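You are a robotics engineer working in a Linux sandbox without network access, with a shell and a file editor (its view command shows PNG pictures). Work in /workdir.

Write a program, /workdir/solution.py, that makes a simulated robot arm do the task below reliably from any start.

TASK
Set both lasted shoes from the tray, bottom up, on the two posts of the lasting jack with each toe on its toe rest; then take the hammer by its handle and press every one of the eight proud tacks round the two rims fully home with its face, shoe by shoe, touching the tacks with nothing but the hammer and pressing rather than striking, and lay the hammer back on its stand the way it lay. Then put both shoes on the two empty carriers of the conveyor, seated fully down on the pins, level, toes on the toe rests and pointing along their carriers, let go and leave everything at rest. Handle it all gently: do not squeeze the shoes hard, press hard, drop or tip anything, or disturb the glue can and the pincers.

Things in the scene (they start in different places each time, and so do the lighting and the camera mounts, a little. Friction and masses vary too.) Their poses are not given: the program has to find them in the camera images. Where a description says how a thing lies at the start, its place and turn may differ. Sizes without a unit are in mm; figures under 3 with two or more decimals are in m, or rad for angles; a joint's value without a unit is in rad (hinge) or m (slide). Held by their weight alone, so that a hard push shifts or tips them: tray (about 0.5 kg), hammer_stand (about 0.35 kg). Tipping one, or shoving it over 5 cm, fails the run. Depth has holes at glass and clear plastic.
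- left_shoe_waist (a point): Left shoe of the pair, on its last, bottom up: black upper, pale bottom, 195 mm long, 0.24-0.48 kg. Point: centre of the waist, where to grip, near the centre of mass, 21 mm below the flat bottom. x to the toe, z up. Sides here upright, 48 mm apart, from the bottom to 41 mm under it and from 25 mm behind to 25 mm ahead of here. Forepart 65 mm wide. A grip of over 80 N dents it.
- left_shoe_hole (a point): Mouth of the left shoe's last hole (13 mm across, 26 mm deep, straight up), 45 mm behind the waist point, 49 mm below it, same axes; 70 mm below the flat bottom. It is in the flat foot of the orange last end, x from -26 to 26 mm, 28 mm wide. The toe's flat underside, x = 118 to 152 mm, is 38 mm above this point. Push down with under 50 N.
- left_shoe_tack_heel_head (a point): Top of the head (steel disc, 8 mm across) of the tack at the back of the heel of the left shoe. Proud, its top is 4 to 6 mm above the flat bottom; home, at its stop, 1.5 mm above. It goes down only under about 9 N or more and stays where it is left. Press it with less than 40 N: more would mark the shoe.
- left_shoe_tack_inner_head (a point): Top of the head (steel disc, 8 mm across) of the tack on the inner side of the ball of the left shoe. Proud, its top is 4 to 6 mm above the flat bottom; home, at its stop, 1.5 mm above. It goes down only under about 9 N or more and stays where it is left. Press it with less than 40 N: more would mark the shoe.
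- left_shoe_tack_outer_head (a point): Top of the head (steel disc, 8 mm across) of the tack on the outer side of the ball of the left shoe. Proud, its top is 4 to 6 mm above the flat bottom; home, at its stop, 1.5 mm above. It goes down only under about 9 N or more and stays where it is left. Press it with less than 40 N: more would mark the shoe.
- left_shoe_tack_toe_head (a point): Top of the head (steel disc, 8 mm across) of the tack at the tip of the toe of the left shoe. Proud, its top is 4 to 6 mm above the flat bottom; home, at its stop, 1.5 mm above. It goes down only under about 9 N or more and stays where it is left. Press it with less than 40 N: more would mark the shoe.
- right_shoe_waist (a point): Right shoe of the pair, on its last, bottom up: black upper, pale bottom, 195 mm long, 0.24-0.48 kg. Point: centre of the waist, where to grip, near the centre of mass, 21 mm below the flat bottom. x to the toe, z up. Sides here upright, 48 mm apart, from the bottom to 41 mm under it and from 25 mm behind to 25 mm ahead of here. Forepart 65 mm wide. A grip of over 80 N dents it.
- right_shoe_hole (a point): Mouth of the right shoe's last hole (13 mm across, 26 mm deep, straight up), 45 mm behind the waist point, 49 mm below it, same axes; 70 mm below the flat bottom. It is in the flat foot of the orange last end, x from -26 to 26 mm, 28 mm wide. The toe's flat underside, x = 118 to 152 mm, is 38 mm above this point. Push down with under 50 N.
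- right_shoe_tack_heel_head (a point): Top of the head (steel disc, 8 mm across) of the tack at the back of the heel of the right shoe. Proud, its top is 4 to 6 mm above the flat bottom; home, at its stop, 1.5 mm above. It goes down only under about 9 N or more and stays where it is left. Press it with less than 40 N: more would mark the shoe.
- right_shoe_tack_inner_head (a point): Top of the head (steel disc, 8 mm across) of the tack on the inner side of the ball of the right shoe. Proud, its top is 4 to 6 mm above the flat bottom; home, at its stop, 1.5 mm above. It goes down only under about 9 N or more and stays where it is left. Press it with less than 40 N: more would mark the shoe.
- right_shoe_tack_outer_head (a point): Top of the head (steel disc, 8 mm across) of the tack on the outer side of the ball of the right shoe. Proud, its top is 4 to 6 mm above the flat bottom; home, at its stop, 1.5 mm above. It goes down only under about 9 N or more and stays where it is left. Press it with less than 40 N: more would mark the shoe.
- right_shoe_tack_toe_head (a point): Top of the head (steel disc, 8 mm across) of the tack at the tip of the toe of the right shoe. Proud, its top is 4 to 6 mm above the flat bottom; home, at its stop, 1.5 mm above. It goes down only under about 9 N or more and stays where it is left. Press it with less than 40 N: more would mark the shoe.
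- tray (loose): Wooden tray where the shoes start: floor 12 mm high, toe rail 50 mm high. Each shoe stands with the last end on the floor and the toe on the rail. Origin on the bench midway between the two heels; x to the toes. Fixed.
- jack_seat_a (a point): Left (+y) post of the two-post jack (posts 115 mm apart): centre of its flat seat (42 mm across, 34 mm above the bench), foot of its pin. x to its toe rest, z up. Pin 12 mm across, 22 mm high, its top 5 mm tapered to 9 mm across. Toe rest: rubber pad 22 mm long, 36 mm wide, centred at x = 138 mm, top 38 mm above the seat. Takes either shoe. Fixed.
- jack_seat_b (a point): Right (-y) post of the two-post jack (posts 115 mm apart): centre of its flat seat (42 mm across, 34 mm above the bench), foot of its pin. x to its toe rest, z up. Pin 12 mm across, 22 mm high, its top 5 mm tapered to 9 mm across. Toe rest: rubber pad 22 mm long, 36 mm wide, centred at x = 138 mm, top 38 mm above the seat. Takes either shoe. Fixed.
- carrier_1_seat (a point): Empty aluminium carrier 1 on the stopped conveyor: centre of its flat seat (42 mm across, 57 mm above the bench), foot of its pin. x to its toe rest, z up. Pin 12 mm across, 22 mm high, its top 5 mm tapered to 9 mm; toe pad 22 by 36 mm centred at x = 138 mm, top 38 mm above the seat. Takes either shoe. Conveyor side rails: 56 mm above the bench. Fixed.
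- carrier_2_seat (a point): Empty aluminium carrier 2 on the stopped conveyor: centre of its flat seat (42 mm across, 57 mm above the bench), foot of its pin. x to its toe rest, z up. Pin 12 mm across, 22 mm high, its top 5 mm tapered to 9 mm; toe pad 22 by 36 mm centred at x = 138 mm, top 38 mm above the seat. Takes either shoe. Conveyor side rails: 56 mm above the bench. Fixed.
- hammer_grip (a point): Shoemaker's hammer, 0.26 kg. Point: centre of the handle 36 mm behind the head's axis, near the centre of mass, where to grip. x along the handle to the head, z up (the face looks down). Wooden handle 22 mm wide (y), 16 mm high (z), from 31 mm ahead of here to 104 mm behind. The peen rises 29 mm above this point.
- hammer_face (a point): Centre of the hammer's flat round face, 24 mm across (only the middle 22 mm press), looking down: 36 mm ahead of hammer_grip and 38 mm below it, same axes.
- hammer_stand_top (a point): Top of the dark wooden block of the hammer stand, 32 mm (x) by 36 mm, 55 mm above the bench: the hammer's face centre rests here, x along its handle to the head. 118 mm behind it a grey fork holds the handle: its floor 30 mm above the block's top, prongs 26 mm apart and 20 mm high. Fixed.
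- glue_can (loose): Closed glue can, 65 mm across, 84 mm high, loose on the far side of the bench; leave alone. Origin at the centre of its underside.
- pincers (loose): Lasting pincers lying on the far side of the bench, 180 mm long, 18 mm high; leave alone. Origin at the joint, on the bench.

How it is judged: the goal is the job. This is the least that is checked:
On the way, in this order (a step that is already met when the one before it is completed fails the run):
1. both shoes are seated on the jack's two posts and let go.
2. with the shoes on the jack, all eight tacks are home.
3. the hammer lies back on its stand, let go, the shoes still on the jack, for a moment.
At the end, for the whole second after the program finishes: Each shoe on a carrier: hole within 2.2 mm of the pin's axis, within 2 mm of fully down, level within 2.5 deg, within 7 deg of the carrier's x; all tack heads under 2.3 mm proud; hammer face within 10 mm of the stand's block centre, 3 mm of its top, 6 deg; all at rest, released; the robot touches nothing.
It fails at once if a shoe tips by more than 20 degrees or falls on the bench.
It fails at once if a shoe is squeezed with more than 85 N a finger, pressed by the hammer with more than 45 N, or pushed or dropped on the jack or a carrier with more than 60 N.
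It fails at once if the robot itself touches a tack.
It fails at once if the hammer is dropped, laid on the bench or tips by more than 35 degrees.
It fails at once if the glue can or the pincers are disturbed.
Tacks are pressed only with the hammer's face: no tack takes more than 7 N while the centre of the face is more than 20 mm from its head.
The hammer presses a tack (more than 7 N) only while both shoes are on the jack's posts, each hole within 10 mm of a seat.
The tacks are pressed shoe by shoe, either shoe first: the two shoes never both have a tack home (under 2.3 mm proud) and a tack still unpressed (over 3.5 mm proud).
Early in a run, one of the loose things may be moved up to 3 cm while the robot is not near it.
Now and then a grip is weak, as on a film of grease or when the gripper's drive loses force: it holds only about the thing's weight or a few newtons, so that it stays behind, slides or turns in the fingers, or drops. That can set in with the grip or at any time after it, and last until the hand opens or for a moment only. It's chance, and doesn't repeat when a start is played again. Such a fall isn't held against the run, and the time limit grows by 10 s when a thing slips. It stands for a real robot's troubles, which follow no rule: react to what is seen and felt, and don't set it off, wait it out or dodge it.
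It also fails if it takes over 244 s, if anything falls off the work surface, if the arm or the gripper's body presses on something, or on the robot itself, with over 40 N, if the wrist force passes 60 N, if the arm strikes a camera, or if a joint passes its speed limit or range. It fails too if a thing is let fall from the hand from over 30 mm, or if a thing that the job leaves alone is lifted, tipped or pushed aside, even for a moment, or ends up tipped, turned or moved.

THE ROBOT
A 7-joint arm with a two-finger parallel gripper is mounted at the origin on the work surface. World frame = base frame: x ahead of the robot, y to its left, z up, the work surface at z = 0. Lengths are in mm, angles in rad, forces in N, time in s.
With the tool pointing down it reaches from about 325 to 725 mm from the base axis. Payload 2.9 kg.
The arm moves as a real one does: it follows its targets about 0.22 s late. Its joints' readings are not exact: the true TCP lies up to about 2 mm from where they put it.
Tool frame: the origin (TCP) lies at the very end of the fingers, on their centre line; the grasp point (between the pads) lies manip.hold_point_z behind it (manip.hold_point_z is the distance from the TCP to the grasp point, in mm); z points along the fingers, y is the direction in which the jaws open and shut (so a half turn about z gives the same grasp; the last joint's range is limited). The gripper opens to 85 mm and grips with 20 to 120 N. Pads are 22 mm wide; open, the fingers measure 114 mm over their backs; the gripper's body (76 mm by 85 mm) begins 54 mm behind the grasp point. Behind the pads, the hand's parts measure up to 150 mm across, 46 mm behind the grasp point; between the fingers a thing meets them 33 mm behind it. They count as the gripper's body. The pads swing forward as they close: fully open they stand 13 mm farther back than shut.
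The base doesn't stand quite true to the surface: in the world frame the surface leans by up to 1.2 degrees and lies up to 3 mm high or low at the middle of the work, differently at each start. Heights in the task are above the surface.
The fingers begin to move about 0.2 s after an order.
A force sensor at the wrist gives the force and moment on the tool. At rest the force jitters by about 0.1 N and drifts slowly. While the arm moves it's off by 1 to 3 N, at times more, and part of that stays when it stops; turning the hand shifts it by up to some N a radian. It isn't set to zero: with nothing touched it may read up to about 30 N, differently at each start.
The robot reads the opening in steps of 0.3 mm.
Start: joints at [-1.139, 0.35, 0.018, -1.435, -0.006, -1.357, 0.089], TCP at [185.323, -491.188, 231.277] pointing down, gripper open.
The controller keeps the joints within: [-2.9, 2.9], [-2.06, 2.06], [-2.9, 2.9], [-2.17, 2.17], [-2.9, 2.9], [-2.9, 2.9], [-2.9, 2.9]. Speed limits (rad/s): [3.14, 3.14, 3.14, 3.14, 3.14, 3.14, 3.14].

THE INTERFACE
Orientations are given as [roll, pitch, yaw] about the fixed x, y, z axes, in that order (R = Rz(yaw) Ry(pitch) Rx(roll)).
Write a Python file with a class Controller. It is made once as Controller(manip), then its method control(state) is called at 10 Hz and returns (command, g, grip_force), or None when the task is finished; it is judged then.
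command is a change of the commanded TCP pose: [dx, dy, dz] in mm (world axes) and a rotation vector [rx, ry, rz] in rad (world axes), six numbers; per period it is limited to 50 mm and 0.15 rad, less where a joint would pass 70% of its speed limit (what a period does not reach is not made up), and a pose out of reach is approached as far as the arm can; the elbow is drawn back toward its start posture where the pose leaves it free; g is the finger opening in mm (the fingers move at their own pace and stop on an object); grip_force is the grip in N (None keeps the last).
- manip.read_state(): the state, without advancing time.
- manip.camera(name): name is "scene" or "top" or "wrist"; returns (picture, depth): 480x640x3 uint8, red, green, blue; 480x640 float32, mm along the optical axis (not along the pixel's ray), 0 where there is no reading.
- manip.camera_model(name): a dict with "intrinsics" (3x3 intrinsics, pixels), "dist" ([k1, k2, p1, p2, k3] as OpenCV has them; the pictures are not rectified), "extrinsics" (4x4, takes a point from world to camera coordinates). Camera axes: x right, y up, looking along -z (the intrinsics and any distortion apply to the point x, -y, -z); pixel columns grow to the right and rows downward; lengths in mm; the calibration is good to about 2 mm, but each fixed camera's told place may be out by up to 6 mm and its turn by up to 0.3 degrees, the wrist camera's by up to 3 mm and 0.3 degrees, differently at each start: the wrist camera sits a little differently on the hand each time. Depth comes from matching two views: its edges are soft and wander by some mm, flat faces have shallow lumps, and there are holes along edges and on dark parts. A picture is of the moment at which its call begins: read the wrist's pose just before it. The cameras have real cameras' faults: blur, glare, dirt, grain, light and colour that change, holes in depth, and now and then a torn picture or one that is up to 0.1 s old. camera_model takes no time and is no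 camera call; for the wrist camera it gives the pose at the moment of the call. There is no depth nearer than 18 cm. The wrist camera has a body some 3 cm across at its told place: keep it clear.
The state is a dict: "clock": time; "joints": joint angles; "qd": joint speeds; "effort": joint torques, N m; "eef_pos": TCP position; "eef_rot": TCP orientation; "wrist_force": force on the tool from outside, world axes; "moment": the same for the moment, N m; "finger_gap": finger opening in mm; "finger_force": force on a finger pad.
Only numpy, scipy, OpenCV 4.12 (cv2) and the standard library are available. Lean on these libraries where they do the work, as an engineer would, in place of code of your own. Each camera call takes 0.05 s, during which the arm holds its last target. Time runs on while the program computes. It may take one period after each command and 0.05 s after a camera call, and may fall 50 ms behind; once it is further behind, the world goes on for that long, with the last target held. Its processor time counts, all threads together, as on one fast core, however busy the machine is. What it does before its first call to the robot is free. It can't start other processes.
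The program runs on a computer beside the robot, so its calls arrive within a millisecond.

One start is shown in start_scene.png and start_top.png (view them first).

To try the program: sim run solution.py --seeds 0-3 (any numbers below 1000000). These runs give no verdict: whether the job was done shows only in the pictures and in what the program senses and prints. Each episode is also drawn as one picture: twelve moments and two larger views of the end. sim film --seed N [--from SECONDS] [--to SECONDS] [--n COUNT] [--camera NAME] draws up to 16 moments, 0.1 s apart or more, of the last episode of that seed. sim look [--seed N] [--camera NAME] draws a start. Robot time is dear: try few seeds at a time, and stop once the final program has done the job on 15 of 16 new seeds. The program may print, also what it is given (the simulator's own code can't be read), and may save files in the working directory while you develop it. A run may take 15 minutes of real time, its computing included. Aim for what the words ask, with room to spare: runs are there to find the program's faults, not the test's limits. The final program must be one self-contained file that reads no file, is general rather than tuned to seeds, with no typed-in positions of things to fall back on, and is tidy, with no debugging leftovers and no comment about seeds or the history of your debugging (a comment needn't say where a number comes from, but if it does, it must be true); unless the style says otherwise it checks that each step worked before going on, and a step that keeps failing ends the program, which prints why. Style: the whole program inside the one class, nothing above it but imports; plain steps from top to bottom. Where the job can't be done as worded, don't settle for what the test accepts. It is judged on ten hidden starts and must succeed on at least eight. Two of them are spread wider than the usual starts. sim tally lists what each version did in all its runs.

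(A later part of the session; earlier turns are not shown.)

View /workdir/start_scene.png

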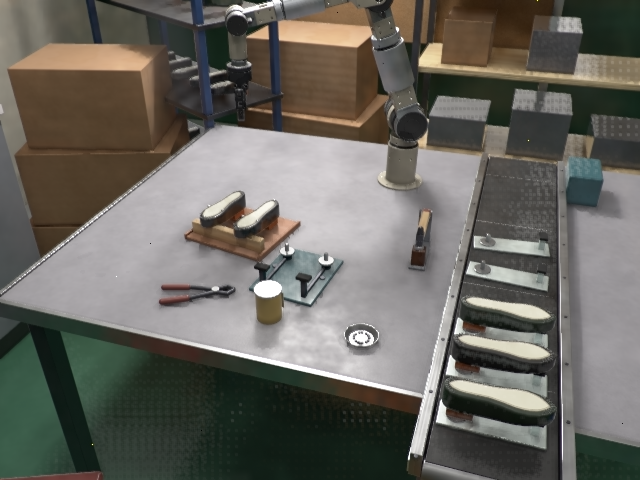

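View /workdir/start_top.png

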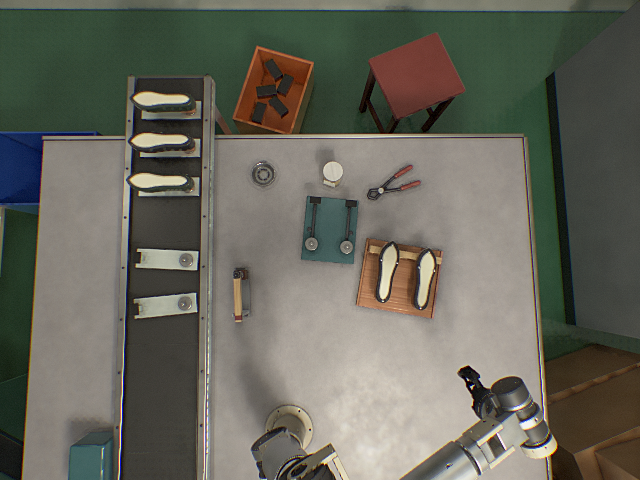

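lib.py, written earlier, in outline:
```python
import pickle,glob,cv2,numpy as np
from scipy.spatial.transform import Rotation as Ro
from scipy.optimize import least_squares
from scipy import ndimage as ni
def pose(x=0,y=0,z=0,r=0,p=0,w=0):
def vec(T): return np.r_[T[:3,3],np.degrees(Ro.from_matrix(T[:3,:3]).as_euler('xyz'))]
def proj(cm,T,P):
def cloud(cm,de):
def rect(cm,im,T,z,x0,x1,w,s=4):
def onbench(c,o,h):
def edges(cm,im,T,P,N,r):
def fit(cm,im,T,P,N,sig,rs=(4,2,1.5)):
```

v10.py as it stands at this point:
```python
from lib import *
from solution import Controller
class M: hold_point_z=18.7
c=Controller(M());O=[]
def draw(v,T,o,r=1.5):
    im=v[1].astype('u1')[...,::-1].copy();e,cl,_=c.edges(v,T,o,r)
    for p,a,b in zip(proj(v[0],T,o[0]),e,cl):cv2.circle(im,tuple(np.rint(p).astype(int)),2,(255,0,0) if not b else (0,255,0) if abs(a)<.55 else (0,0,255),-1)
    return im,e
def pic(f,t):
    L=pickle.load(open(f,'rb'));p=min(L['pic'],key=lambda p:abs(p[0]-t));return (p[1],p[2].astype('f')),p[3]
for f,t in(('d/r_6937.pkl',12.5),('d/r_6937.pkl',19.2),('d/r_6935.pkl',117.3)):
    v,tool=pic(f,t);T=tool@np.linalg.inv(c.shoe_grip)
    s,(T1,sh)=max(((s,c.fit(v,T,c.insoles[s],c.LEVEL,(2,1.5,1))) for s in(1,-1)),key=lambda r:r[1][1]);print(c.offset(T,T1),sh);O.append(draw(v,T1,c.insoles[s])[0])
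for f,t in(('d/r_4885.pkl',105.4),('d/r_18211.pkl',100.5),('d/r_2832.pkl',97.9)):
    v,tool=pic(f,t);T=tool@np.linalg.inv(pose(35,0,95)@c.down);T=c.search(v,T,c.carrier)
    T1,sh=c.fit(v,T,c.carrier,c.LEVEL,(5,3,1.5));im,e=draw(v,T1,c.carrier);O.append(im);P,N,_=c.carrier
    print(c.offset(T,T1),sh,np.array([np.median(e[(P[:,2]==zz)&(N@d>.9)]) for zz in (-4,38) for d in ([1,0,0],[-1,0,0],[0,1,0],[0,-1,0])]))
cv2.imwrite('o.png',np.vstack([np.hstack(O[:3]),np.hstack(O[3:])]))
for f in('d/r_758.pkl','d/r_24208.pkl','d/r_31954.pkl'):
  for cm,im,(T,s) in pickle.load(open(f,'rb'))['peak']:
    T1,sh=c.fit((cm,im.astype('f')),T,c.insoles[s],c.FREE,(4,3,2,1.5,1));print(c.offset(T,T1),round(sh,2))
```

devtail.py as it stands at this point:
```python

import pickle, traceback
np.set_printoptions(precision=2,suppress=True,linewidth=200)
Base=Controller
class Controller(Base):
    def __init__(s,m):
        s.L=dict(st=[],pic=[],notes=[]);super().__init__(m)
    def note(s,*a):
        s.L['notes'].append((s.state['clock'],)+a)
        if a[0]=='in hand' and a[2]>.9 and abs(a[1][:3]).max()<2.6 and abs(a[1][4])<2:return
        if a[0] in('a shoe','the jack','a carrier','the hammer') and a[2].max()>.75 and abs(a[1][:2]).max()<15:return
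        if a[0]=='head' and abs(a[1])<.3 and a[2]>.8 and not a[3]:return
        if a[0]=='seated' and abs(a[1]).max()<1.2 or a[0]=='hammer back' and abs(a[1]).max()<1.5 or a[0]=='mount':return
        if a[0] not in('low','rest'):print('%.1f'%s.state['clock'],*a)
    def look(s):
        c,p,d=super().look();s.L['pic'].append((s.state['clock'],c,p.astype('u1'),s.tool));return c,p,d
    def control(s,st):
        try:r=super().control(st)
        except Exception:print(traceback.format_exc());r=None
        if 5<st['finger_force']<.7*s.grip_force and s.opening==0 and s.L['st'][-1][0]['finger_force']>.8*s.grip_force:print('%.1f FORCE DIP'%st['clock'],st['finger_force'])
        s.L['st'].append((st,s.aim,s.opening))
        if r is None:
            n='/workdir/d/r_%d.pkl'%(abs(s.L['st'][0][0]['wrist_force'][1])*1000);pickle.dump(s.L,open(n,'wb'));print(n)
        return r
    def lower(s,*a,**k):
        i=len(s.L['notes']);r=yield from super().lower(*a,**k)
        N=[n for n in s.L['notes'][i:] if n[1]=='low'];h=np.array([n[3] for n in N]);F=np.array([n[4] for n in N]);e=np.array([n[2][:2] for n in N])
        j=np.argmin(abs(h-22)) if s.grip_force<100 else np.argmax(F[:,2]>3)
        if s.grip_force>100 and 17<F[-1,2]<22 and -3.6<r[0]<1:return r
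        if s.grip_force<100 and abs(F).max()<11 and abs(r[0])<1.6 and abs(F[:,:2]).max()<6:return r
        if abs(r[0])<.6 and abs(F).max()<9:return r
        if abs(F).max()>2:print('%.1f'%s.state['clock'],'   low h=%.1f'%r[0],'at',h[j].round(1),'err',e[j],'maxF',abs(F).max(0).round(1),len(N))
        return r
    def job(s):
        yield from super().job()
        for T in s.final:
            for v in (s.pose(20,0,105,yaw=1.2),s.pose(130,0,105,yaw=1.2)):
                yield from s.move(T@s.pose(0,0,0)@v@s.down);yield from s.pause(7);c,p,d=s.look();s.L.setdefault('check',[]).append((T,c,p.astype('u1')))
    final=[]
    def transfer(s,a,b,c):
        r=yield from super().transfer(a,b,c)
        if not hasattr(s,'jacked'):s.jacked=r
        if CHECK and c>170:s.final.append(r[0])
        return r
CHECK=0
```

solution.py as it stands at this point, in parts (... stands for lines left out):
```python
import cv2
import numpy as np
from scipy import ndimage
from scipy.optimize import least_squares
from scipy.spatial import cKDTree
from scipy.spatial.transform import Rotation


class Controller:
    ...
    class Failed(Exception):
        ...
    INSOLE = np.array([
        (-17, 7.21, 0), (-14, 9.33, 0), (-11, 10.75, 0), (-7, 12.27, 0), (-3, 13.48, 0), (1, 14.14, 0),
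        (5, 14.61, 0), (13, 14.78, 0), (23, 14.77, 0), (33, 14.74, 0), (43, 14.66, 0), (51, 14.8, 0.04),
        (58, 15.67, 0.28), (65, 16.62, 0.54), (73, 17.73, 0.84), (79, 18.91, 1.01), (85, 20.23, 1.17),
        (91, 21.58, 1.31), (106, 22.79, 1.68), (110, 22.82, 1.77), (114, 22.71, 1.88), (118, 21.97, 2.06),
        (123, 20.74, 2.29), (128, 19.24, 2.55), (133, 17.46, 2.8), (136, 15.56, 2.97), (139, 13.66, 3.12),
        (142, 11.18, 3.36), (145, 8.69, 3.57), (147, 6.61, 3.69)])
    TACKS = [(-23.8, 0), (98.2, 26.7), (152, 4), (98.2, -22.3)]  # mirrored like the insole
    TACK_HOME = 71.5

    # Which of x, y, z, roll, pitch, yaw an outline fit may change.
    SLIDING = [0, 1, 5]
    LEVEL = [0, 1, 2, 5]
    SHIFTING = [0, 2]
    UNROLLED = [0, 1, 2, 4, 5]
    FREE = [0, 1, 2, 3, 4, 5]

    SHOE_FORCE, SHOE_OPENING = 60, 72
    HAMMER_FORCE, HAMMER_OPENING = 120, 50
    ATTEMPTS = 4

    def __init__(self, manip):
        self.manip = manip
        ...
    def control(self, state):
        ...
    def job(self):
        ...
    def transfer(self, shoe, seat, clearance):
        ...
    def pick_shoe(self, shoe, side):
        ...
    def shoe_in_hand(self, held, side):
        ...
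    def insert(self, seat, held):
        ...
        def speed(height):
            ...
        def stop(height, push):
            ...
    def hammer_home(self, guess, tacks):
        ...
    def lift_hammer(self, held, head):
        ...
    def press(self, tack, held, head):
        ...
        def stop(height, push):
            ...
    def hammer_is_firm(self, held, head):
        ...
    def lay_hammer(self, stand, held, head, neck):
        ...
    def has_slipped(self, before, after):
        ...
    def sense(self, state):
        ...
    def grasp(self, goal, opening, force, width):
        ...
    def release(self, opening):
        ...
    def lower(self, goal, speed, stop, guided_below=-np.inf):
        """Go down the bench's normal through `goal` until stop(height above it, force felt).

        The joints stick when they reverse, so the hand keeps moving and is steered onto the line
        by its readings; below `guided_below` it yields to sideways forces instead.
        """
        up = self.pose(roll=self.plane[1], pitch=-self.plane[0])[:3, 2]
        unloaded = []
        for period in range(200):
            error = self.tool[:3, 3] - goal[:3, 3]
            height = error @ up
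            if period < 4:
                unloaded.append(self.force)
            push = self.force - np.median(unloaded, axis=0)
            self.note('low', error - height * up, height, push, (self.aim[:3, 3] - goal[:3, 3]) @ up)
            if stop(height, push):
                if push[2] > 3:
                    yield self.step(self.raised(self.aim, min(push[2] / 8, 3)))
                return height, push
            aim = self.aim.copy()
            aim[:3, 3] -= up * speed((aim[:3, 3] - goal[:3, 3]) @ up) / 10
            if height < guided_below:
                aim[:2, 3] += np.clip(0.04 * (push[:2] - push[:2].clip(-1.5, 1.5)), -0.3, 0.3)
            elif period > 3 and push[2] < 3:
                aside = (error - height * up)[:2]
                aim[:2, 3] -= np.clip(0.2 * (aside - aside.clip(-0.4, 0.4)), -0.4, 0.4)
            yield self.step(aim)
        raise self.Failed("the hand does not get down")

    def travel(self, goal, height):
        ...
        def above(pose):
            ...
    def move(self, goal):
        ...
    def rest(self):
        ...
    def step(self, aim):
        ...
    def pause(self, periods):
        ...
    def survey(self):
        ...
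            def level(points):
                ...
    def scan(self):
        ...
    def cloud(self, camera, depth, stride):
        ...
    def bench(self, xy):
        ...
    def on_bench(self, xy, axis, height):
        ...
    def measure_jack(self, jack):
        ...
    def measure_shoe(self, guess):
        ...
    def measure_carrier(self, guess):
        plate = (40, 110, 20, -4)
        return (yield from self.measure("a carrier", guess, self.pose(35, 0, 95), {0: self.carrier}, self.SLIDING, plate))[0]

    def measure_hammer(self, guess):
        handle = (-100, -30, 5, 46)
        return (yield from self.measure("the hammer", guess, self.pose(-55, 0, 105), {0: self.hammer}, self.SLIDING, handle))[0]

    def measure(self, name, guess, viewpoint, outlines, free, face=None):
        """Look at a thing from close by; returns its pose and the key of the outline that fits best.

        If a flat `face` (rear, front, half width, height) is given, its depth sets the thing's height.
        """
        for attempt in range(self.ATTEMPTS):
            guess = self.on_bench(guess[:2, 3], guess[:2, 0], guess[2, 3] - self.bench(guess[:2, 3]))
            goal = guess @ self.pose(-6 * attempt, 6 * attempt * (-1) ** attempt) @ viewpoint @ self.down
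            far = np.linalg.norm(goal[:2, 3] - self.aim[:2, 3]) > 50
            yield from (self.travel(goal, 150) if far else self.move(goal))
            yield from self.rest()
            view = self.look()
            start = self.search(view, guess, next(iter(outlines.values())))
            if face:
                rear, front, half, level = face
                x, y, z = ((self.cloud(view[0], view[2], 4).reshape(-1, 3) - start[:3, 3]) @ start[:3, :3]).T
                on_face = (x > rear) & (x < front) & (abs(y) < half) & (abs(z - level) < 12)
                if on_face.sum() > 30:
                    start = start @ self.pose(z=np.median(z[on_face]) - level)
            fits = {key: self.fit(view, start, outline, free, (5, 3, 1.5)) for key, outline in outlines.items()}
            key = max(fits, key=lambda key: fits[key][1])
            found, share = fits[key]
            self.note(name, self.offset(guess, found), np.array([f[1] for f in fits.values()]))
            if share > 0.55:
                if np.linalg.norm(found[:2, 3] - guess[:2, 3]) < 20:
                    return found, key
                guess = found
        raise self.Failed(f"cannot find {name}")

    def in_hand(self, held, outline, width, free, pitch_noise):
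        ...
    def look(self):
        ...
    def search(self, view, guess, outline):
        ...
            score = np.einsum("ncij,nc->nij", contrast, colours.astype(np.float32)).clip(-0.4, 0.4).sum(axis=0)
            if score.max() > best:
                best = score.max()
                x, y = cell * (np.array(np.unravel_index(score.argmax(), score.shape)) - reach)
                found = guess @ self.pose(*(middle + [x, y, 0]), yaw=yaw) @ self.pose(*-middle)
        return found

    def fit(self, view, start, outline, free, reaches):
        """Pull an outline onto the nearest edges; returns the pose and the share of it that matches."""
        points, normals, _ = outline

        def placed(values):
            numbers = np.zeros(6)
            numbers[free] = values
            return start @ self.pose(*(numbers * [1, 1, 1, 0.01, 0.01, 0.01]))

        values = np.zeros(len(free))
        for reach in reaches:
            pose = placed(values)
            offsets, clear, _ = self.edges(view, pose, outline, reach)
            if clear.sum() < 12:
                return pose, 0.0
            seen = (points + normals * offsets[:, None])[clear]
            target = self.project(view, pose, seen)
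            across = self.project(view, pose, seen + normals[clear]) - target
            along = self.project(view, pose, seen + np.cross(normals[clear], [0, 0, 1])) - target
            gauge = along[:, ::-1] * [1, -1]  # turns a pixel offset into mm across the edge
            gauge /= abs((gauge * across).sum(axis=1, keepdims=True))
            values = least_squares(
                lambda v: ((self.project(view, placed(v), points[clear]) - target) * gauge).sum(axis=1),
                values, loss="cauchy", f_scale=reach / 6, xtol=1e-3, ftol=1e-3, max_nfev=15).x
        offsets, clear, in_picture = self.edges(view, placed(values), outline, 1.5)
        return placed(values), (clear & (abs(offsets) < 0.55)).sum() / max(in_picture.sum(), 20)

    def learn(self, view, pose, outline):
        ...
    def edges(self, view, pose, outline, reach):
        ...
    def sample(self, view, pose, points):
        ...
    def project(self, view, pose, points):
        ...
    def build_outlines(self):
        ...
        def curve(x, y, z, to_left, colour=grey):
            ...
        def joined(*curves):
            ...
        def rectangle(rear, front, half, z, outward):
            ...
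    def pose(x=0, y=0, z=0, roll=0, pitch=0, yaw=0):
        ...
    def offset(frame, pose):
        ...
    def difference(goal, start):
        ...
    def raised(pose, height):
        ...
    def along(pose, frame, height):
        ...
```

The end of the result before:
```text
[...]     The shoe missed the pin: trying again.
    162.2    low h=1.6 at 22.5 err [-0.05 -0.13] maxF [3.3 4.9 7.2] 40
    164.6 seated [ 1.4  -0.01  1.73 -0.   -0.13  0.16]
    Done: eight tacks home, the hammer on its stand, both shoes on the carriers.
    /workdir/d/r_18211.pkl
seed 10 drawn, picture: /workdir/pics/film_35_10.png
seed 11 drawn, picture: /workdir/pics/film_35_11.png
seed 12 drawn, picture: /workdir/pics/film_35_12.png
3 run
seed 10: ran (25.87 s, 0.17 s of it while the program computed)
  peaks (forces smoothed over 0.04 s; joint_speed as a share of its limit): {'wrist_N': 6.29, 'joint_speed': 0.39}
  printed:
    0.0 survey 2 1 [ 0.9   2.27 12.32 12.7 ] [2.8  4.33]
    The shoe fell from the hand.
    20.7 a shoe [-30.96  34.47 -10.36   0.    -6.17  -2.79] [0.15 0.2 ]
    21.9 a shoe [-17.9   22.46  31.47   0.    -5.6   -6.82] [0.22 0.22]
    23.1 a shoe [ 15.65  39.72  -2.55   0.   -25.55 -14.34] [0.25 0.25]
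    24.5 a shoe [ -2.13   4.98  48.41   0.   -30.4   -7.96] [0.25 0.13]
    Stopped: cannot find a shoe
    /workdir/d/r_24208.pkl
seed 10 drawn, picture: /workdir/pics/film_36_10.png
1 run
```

```bash
cd /workdir; cat > v12.py <<'E'
from lib import *
from work import Controller
class M: hold_point_z=18.7
c=Controller(M());O=[]
def draw(v,T,o,r=1.5):
    im=v[1].astype('u1')[...,::-1].copy();e,cl,_=c.edges(v,T,o,r)
    for p,a,b in zip(proj(v[0],T,o[0]),e,cl):cv2.circle(im,tuple(np.rint(p).astype(int)),1,(255,0,0) if not b else (0,255,0) if abs(a)<.55 else (0,0,255),-1)
    return im,e
def pic(f,t):
    L=pickle.load(open(f,'rb'));p=min(L['pic'],key=lambda p:abs(p[0]-t));return (p[1],p[2].astype('f')),p[3]
for f,t in(('d/r_18211.pkl',113.3),('d/r_18211.pkl',117.9),('d/r_6937.pkl',99.1)):
    v,tool=pic(f,t);T=tool@np.linalg.inv(pose(58,0,100)@c.down);T=c.search(v,T,c.carrier)
    for fr in ([0,1,2,3,4,5],c.LEVEL):
        T1,sh=c.fit(v,T,c.carrier,fr,(5,3,1.5));im,e=draw(v,T1,c.carrier);P,N,_=c.carrier
        print(c.offset(T,T1),sh,np.array([np.median(e[(N@d>.9)]) for d in ([1,0,0],[-1,0,0],[0,1,0],[0,-1,0])]))
    print(e[:48]);O.append(im)
for t in (20.7,23.1,24.5):O.append(pic('d/r_24208.pkl',t)[0][1].astype('u1')[...,::-1])
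cv2.imwrite('o.png',np.vstack([np.hstack(O[:3]),np.hstack(O[3:])]))
for f in sorted(glob.glob('d/r_*.pkl')):
    L=pickle.load(open(f,'rb'));print(f,[np.round(n[2][[0,1,2,4]],1) for n in L['notes'] if n[1]=='seated' and abs(n[2][0])<9][2:])
E
python3 v12.py
```

View /workdir/o.png

```text
[1.22 0.17 0.55 0.05 2.34 0.2 ] 0.875 [ 0.    0.   -0.05 -0.35]
[ 0.34  0.11  0.85 -0.    0.    0.13] 0.7 [ 0.   0.  -0.1 -1. ]
[-0.1  0.  -0.1 -0.2 -0.1  0.  -0.1 -0.2 -0.2 -0.1 -0.1  0.   0.   0.1  0.   0.  -0.1 -0.1  0.   0.   0.  -0.2 -0.1 -0.1 -1.  -1.1 -1.  -1.  -1.  -1.  -1.  -0.9 -1.  -0.9 -0.7 -0.7 -0.9 -0.9 -0.9
 -0.9 -1.  -1.  -1.  -0.9 -0.9 -1.  -1.  -1. ]
[ 1.43 -0.38  1.04  0.03  2.04  0.63] 0.8625 [ 0.1  0.  -0.1 -0.5]
[ 0.72 -0.39  1.42  0.    0.    0.56] 0.725 [ 0.1   0.05 -0.15 -0.9 ]
[ 0.   0.1 -0.1 -0.2 -0.3 -0.5 -0.4 -0.5 -0.5 -0.4 -0.5 -0.2 -0.3 -0.3  0.  -0.1 -0.1  0.   0.1  0.   0.   0.  -0.2 -0.1 -1.1 -1.1 -1.  -1.  -1.  -0.9 -1.  -0.9 -0.7 -0.9 -0.8 -0.3 -0.8 -0.9 -0.5
 -0.9 -1.  -0.9 -0.7 -1.  -0.9 -0.9 -0.8 -0.8]
[ 1.76  0.64  0.11  0.14  1.46 -0.58] 0.8875 [ 0.   0.  -0.1 -0.1]
[ 1.22  0.7   0.31  0.    0.   -0.38] 0.975 [ 0.   0.  -0.2 -0.2]
[-0.1 -0.1 -0.1 -0.1 -0.1 -0.1 -0.3 -0.3 -0.3 -0.4 -0.4 -0.4 -0.4 -0.4 -0.5 -0.6 -0.6 -0.5 -0.1  0.1  0.5  0.4  0.5  0.4 -0.3 -0.1  0.  -0.1 -0.2 -0.2 -0.2 -0.2 -0.2 -0.2 -0.2 -0.2 -0.2 -0.3 -0.3
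 -0.3 -0.4 -0.1  0.3  0.2 -0.4  0.4  0.5  0.4]
d/r_13067.pkl [array([-0.2, -0.3,  0.3,  0.2]), array([ 0. , -0.3,  0.5, -0. ])]
d/r_1316.pkl [array([ 0.1, -0.4,  1.1, -0.2]), array([ 0.3, -0. ,  0.4, -0.2])]
d/r_13252.pkl [array([ 2.4, -0.5,  1.1,  0.2]), array([ 2.2, -0.4,  0.8,  0.3])]
d/r_14006.pkl [array([ 1.2, -0.3,  0.3,  0. ]), array([1.3, 0.1, 0.4, 0. ])]
d/r_16496.pkl [array([-0. ,  0.4, -0.1,  0. ]), array([ 0.2, -0.3, -0. , -0.1])]
d/r_18211.pkl [array([ 0.9,  0.1,  1.5, -0.2]), array([ 1.4, -0. ,  1.7, -0.1])]
d/r_18594.pkl [array([ 0.5, -0.5, -0.6, -0.3]), array([ 0.4, -0.8, -0.6, -0.2])]
d/r_24208.pkl []
d/r_2832.pkl [array([-0.3,  0.1,  0.2,  0.2]), array([ 0. , -0.1,  0.4,  0.2])]
d/r_31954.pkl [array([ 0.3,  0. , -0.2, -0.3]), array([ 0.3, -0.7, -0.1, -0.2])]
d/r_4885.pkl [array([ 0.4, -0.2, -0.8, -0.4]), array([ 0.7, -0.4, -0.7, -0.2])]
d/r_5132.pkl [array([-0.1, -0.6,  1. ,  0. ]), array([-0.1, -0.5,  0.9,  0.1])]
d/r_6935.pkl [array([ 0.7, -0.2, -1.1, -0.2]), array([ 0.2,  0.1, -0.9, -0.2])]
d/r_6937.pkl [array([-0.6, -0.2,  0.2, -0.1]), array([ 0.4,  0.4,  0.4, -0.1])]
d/r_758.pkl [array([-0.4, -0.5,  0.2,  0.1]), array([-0.1, -0.2,  0.4, -0. ])]
d/r_79.pkl [array([ 0.5,  0.1,  1.8, -0.2]), array([ 0.3,  0.1,  1.5, -0.1])]
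```

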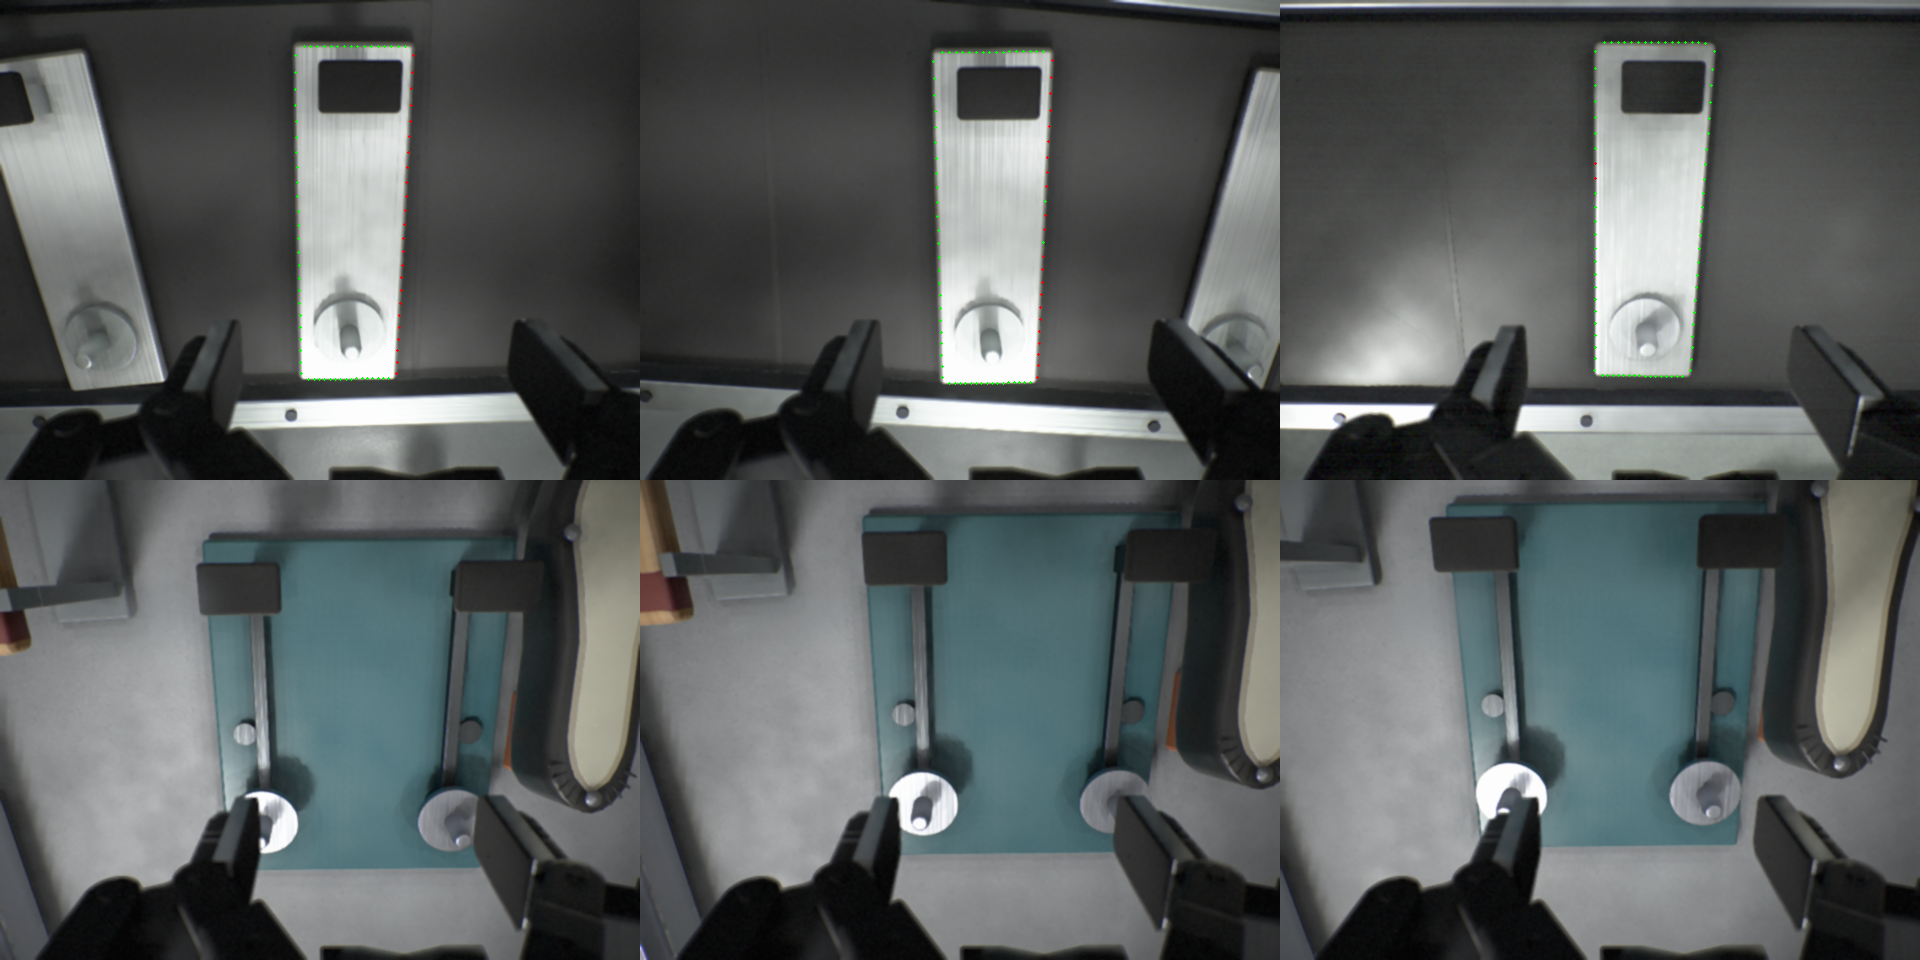

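```bash
cd /workdir; python3 - <<'E'
s=open('work.py').read()
def rep(a,b):
    global s
    assert s.count(a)==1,(a,s.count(a))
    s=s.replace(a,b)
rep('''        plate = (40, 110, 20, -4)
        return (yield from self.measure("a carrier", guess, self.pose(58, 0, 100), {0: self.carrier}, self.SLIDING, plate))[0]
''','''        seat, _ = yield from self.measure("a carrier", guess, self.pose(-15, 0, 90), {0: self.carrier}, self.SLIDING,
                                          face=(28, 80, 20, -4), slack=1.1)
        return seat
''')
rep('''        handle = (-100, -30, 5, 46)
        return (yield from self.measure("the hammer", guess, self.pose(-55, 0, 105), {0: self.hammer}, self.SLIDING, handle))[0]
''','''        hammer, _ = yield from self.measure("the hammer", guess, self.pose(-55, 0, 105), {0: self.hammer}, self.SLIDING,
                                            face=(-100, -30, 5, 46), slack=1.1)
        return hammer
''')
rep("outlines, free, face=None):","outlines, free, face=None, slack=0.55):")
rep("outline, free, (5, 3, 1.5)) for key","outline, free, (5, 3, 2.7 * slack), slack) for key")
rep("def fit(self, view, start, outline, free, reaches):","def fit(self, view, start, outline, free, reaches, slack=0.55):")
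rep("returns the pose and the share of it that matches.","returns the pose and the share within `slack` of them.")
rep("placed(values), outline, 1.5)","placed(values), outline, slack + 1)")
rep("(abs(offsets) < 0.55)","(abs(offsets) < slack)")
rep("            if share > 0.55:","            if share > 0.6:")
rep('''        # A carrier's plate, 4 mm below its seat.
        x, y = np.linspace(-30, 154, 24), np.linspace(-25, 25, 16)
        self.carrier = joined(curve(x, 29.6, -4, 1, grey), curve(x, -29.6, -4, -1, grey),
                              curve(-34.1, y, -4, 1, grey), curve(158.1, y, -4, -1, grey))
''','''        # The seat's end of a carrier's plate, 4 mm below the seat.
        x, y = np.linspace(-30, 85, 24), np.linspace(-25, 25, 20)
        self.carrier = joined(curve(x, 29.5, -4, 1, grey), curve(x, -29.5, -4, -1, grey), curve(-34.1, y, -4, 1, grey))
''')
rep("        if self.gap > self.SHOE_WIDTH - 10:\n            self.last_holding","        if state[\"finger_force\"] > 5 and self.gap > self.SHOE_WIDTH - 10:\n            self.last_holding")
rep("the hand's pose when the fingers were last a shoe's width apart","the hand's pose when it last had a shoe between its fingers")
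open('work.py','w').write(s)
s=open('devtail.py').read().replace("a[0]=='seated' and abs(a[1]).max()<1.2 or ","").replace("a[2].max()>.75","a[2].max()>.85");open('devtail.py','w').write(s)
E
cat > faults.py <<'E'
B2=Controller
class Controller(B2):
    """Emulated faults: rough poses off by 30 mm, a shoe and the hammer that stay behind with no force dip, a soft grip while pressing."""
    n=0;mode=None;np_=0
    def survey(s):
        sh,j,h,c=super().survey();P=s.pose
        return [sh[0]@P(20,24,yaw=.12),sh[1]@P(-25,18,yaw=-.12)],j,h@P(22,-22,yaw=.1),[c[0]@P(-14,10),c[1]@P(12,-10)]
    def grasp(s,*a):
        r=yield from super().grasp(*a);s.n+=1
        if s.n in(1,4,8):s.mode=('loose',a[1]+1.0);print('EMULATE stay behind')
        return r
    def press(s,*a):
        s.np_+=1
        if s.np_ in(2,):s.mode=('soft',);print('EMULATE soft')
        return (yield from super().press(*a))
    def sense(s,st):
        if s.opening>0:s.mode=None
        if s.mode:st=dict(st,finger_force=s.grip_force)
        super().sense(st)
    def control(s,st):
        r=super().control(st)
        if r and s.mode and s.opening==0:return (r[0],s.mode[1],r[2]) if s.mode[0]=='loose' else (r[0],0,20)
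        return r
E
cat work.py devtail.py faults.py > dev3.py; sim run dev3.py --seeds 12,15 &
cat work.py devtail.py drop.py | sed 's/if st\[.clock.\]>s.td+1.7:return None/if st["clock"]>45:return None\n            if st["clock"]>s.td+.5:return r/' > dev2.py; sleep 1; wait; sim run dev2.py --seeds 10
```

```text
seed 12: ran (169.44 s, 0.14 s of it while the program computed)
  peaks (forces smoothed over 0.04 s; joint_speed as a share of its limit): {'wrist_N': 17.54, 'joint_speed': 0.37}
  printed:
    0.0 survey 2 1 [ 2.14  4.11 12.17 12.55] [1.98 2.66]
    9.3 a shoe [-23.63 -29.4    4.36   0.    -0.07  -5.51] [0.6 1. ]
    EMULATE stay behind
    14.7 in hand [ 5.82 -1.05 -3.37 -0.   -0.97  0.17] 1.0 49.0 60
    18.3 seated [-239.83 -213.56  -20.22    0.     -0.11  -18.87]
    The shoe slipped or is not seated: gripping it again.
    33.1 seated [ 0.45 -0.16  0.58  0.    0.11  0.08]
    36.4 a shoe [ 28.78 -23.45   4.52   0.    -0.04   5.51] [1.   0.58]
    52.6 seated [ 0.69 -0.3   1.11  0.    0.04  0.18]
    55.3 the hammer [-18.64  20.54   1.2    0.     0.    -5.75] [1.]
    EMULATE stay behind
    59.9 in hand [ 1.15  0.   -3.08  0.   -1.25 -0.  ] 0.85 23.1 120
    The hammer slipped or lies badly: gripping it again.
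    EMULATE soft
    79.5    low h=-3.9 at 1.3 err [ 0.08 -0.31] maxF [ 4.3  1.3 17.3] 35
    89.6    low h=-3.7 at 0.9 err [ 0.82 -0.12] maxF [ 4.6  1.3 18.3] 35
    100.1    low h=-4.2 at 1.9 err [-0.01 -0.38] maxF [ 4.7  1.9 18.1] 35
    125.1 a carrier [-17.61  10.58   0.31   0.     0.     0.44] [1.]
    144.8 seated [ 1.18 -0.44  1.44  0.   -0.2   0.2 ]
    159.8    low h=22.7 at 22.7 err [ 0.04 -0.74] maxF [ 0.8  0.8 13.6] 19
    The shoe missed the pin: trying again.
    165.2    low h=1.7 at 22.1 err [-0.13  0.05] maxF [3.7 4.1 8.8] 40
    167.6 seated [ 1.35 -0.55  1.75 -0.   -0.16  0.29]
    Done: eight tacks home, the hammer on its stand, both shoes on the carriers.
    /workdir/d/r_18211.pkl
seed 15: ran (187.82 s, 0.23 s of it while the program computed)
  peaks (forces smoothed over 0.04 s; joint_speed as a share of its limit): {'wrist_N': 18.51, 'joint_speed': 0.36}
  printed:
    0.0 survey 2 1 [ 1.51  2.62 12.13 12.22] [1.38 1.64]
    9.3 a shoe [-25.55 -28.67   1.8    0.     0.21  -4.02] [0.62 1.  ]
    EMULATE stay behind
    13.9 in hand [ 3.97 -0.21 -0.87 -0.   -0.51 -0.25] 1.0 49.0 60
    14.7 in hand [  1.55  -0.26 -30.35  -0.    -1.01   0.  ] 0.98 49.0 60
    20.6 seated [-184.24 -257.22  -21.     -0.      0.07  -27.52]
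    The shoe slipped or is not seated: gripping it again.
    24.5 in hand [-2.05 -0.03 -1.39 -0.    2.66 -0.1 ] 1.0 47.1 67
    35.3 seated [-0.13 -0.07  1.01  0.    0.05 -0.01]
    38.6 a shoe [ 26.28 -20.56   1.51   0.     0.08   6.2 ] [1.   0.62]
    54.6 seated [ 0.1   0.09  1.41  0.   -0.06 -0.  ]
    57.0 the hammer [-16.63  20.85   0.83   0.     0.    -6.18] [0.98]
    EMULATE stay behind
    61.6 in hand [ 6.37  0.    4.55  0.   -6.25 -0.  ] 0.91 23.1 120
    61.6 head 0.9 1.0 False
    61.7 head 0.7 1.0 False
    The hammer slipped or lies badly: gripping it again.
    72.9 FORCE DIP 58.49795043468475
    75.3 head 0.2 1.0 True
    75.3 in hand [ -9.46   0.   -10.33  -0.    10.53  -0.  ] 1.0 19.3 121
    78.8    low h=2.8 at 3.1 err [ 0.14 -0.1 ] maxF [0.8 0.5 4.6] 28
    81.6 hammer back [ 2.    0.41  0.04  0.    0.   -0.01]
    The hammer slipped or lies badly: gripping it again.
    EMULATE soft
    156.9 seated [0.01 0.18 1.18 0.   0.11 0.16]
    EMULATE stay behind
    164.4 in hand [ -0.96  -0.28 -30.39  -0.     0.8   -0.  ] 1.0 49.0 60
    170.4 seated [-509.7  -135.66  -19.91   -0.     -0.01  -94.53]
    The shoe slipped or is not seated: gripping it again.
    186.0 seated [ 0.47  0.12  1.1   0.   -0.    0.2 ]
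    Done: eight tacks home, the hammer on its stand, both shoes on the carriers.
    /workdir/d/r_2832.pkl
seed 12 drawn, picture: /workdir/pics/film_38_12.png
seed 15 drawn, picture: /workdir/pics/film_38_15.png
2 run
seed 10: ran (26.54 s, 0.14 s of it while the program computed)
  peaks (forces smoothed over 0.04 s; joint_speed as a share of its limit): {'wrist_N': 6.15, 'joint_speed': 0.39}
  printed:
    0.0 survey 2 1 [ 0.9   2.27 12.32 12.7 ] [2.8  4.33]
    The shoe fell from the hand.
    21.4 a shoe [  7.15  23.19  28.76   0.   -31.01 -15.57] [0.25 0.23]
    22.6 a shoe [-14.34  24.     8.32   0.   -23.2   -8.45] [0.1  0.23]
    23.8 a shoe [-34.22  42.44  50.12  -0.    10.86 -13.51] [0.2  0.27]
    25.2 a shoe [-46.77  35.84   2.25  -0.     4.22  -8.2 ] [0.2  0.27]
    Stopped: cannot find a shoe
    /workdir/d/r_24208.pkl
seed 10 drawn, picture: /workdir/pics/film_39_10.png
1 run
```

```bash
cd /workdir; python3 -c "
from lib import *
L=pickle.load(open('d/r_24208.pkl','rb'))
for st,a,o in L['st']:
  if 15.3<st['clock']<17:print('%.1f'%st['clock'],st['eef_pos'],round(st['finger_gap'],1),round(st['finger_force']))
print(L['pic'][-4][3][:3,3]);cv2.imwrite('o.png',np.hstack([L['pic'][-4][2][...,::-1],cv2.resize(cv2.imread('pics/film_39_10.png')[675:,600:],(640,480))]))"
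```

View /workdir/o.png

```text
15.4 [ 492.19 -116.56  158.97] 50.9 0
15.5 [492.16 -82.71 159.25] 50.9 0
15.6 [491.89 -49.81 159.57] 50.9 0
15.7 [490.96 -22.59 159.86] 50.9 0
15.8 [490.19   2.39 160.13] 50.9 0
15.9 [489.47  23.43 160.38] 37.8 0
16.0 [488.75  39.4  160.39] 22.8 0
16.1 [488.15  48.25 160.39] 7.6 0
16.2 [488.27  53.53 159.8 ] 0.0 0
16.3 [488.2   54.62 155.03] 0.0 0
16.4 [488.    54.15 146.56] 0.0 0
16.5 [487.86  53.72 136.52] 0.0 0
16.6 [487.72  53.4  126.98] 0.0 0
16.7 [487.61  53.35 120.03] 0.0 0
16.8 [487.49  53.73 116.16] 0.0 0
16.9 [487.51  53.94 114.46] 0.0 0
17.0 [487.5  54.1 113.7] 0.0 0
[ 505.28 -183.74  136.45]
```

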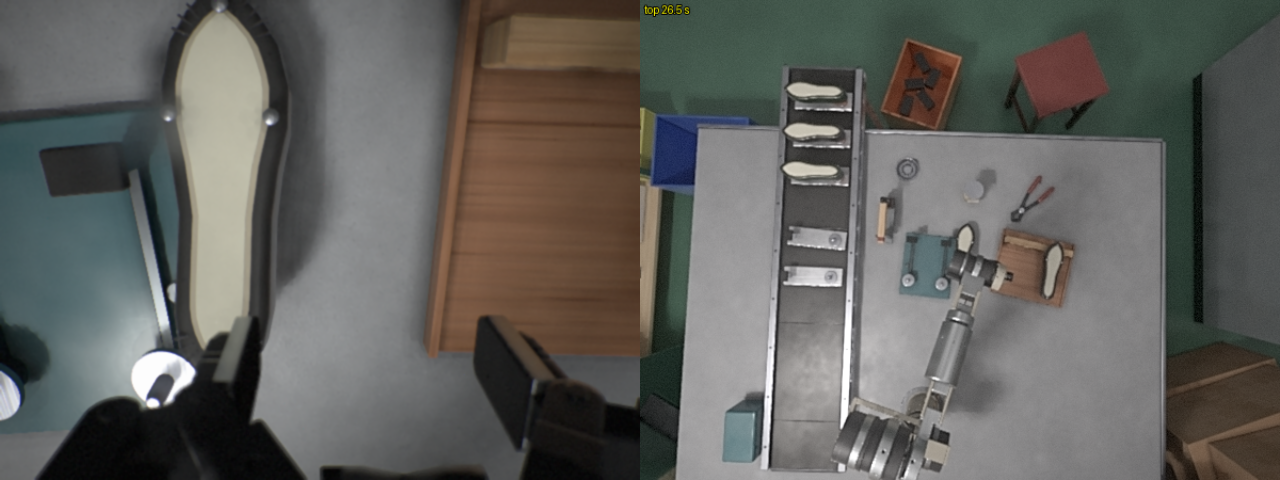

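```bash
cd /workdir; python3 - <<'E'
s=open('work.py').read()
def rep(a,b):
    global s
    assert s.count(a)==1,(a,s.count(a))
    s=s.replace(a,b)
rep("        if state[\"finger_force\"] > 5 and self.gap > self.SHOE_WIDTH - 10:\n            self.last_holding = self.tool\n","        if state[\"finger_force\"] > 5 and self.gap > self.SHOE_WIDTH - 10:\n            self.last_holding.append(self.tool)\n")
rep("self.last_holding = None  # the hand's pose when it last had a shoe between its fingers","self.last_holding = deque(maxlen=3)  # the hand's last poses with a shoe between its fingers")
rep("import cv2\n","from collections import deque\n\nimport cv2\n")
rep("self.landing(seat, self.last_holding @ held)","self.landing(seat, held)")
rep('''    def landing(self, seat, shoe):
        """Where to look for a shoe lost at this pose: on the seat below it, or on its foot and toe on the bench."""
        if np.linalg.norm(shoe[:2, 3] - seat[:2, 3]) < 10:
            return seat
        return self.on_bench(shoe[:2, 3], shoe[:2, 0], 7) @ self.pose(pitch=0.27)
''','''    def landing(self, seat, held):
        """Where to look for a shoe that fell: on the seat, or standing on its foot and toe on the bench."""
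        earlier, last = self.last_holding[0] @ held, self.last_holding[-1] @ held
        place = 2 * last[:2, 3] - earlier[:2, 3]  # it keeps the hand's speed while it falls
        if np.linalg.norm(place - seat[:2, 3]) < 10:
            return seat
        return self.on_bench(place, last[:2, 0], 7) @ self.pose(pitch=0.27)
''')
rep('''        return (yield from self.measure("a shoe", guess, self.pose(57, 0, 125), self.insoles, self.UNROLLED))''','''        free = self.UNROLLED if guess[2, 2] > 0.99 else self.FREE
        return (yield from self.measure("a shoe", guess, self.pose(57, 0, 125), self.insoles, free))''')
rep("    UNROLLED = [0, 1, 2, 4, 5]\n","    UNROLLED = [0, 1, 2, 4, 5]\n    FREE = [0, 1, 2, 3, 4, 5]\n")
rep("for lift in (8, 32):","for lift in (13, 32):");rep("for lift in (8, 30):","for lift in (13, 30):")
rep("aside.clip(-0.4, 0.4)), -0.4, 0.4)","aside.clip(-0.25, 0.25)), -0.4, 0.4)")
rep("curve(-34.1, y","curve(-34.4, y")
# a start that fits only roughly is fitted again from where it got to
rep("outline, free, (5, 3, 2.7 * slack), slack)","outline, free, (5, 4, 3, 2.7 * slack), slack)")
open('work.py','w').write(s)
E
cat work.py devtail.py drop.py | sed 's/if st\[.clock.\]>s.td+1.7:return None/if st["clock"]>45:return None\n            if st["clock"]>s.td+.5:return r/' > dev2.py; sim run dev2.py --seeds 10
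```

```text
seed 10: ran (46.31 s, 0.11 s of it while the program computed)
  peaks (forces smoothed over 0.04 s; joint_speed as a share of its limit): {'wrist_N': 8.01, 'joint_speed': 0.39}
  printed:
    0.0 survey 2 1 [ 0.9   2.27 12.32 12.7 ] [2.8  4.33]
    The shoe fell from the hand.
    21.2 a shoe [16.7   8.98  5.64 -0.07  0.68 -1.27] [1.   0.61]
    21.2 seated [  39.14 -166.89  -26.01   -0.43   16.15   -6.4 ]
    The shoe slipped or is not seated: gripping it again.
    35.6 seated [ 0.41  0.16  0.87 -0.   -0.14 -0.08]
seed 10 drawn, picture: /workdir/pics/film_40_10.png
1 run
```

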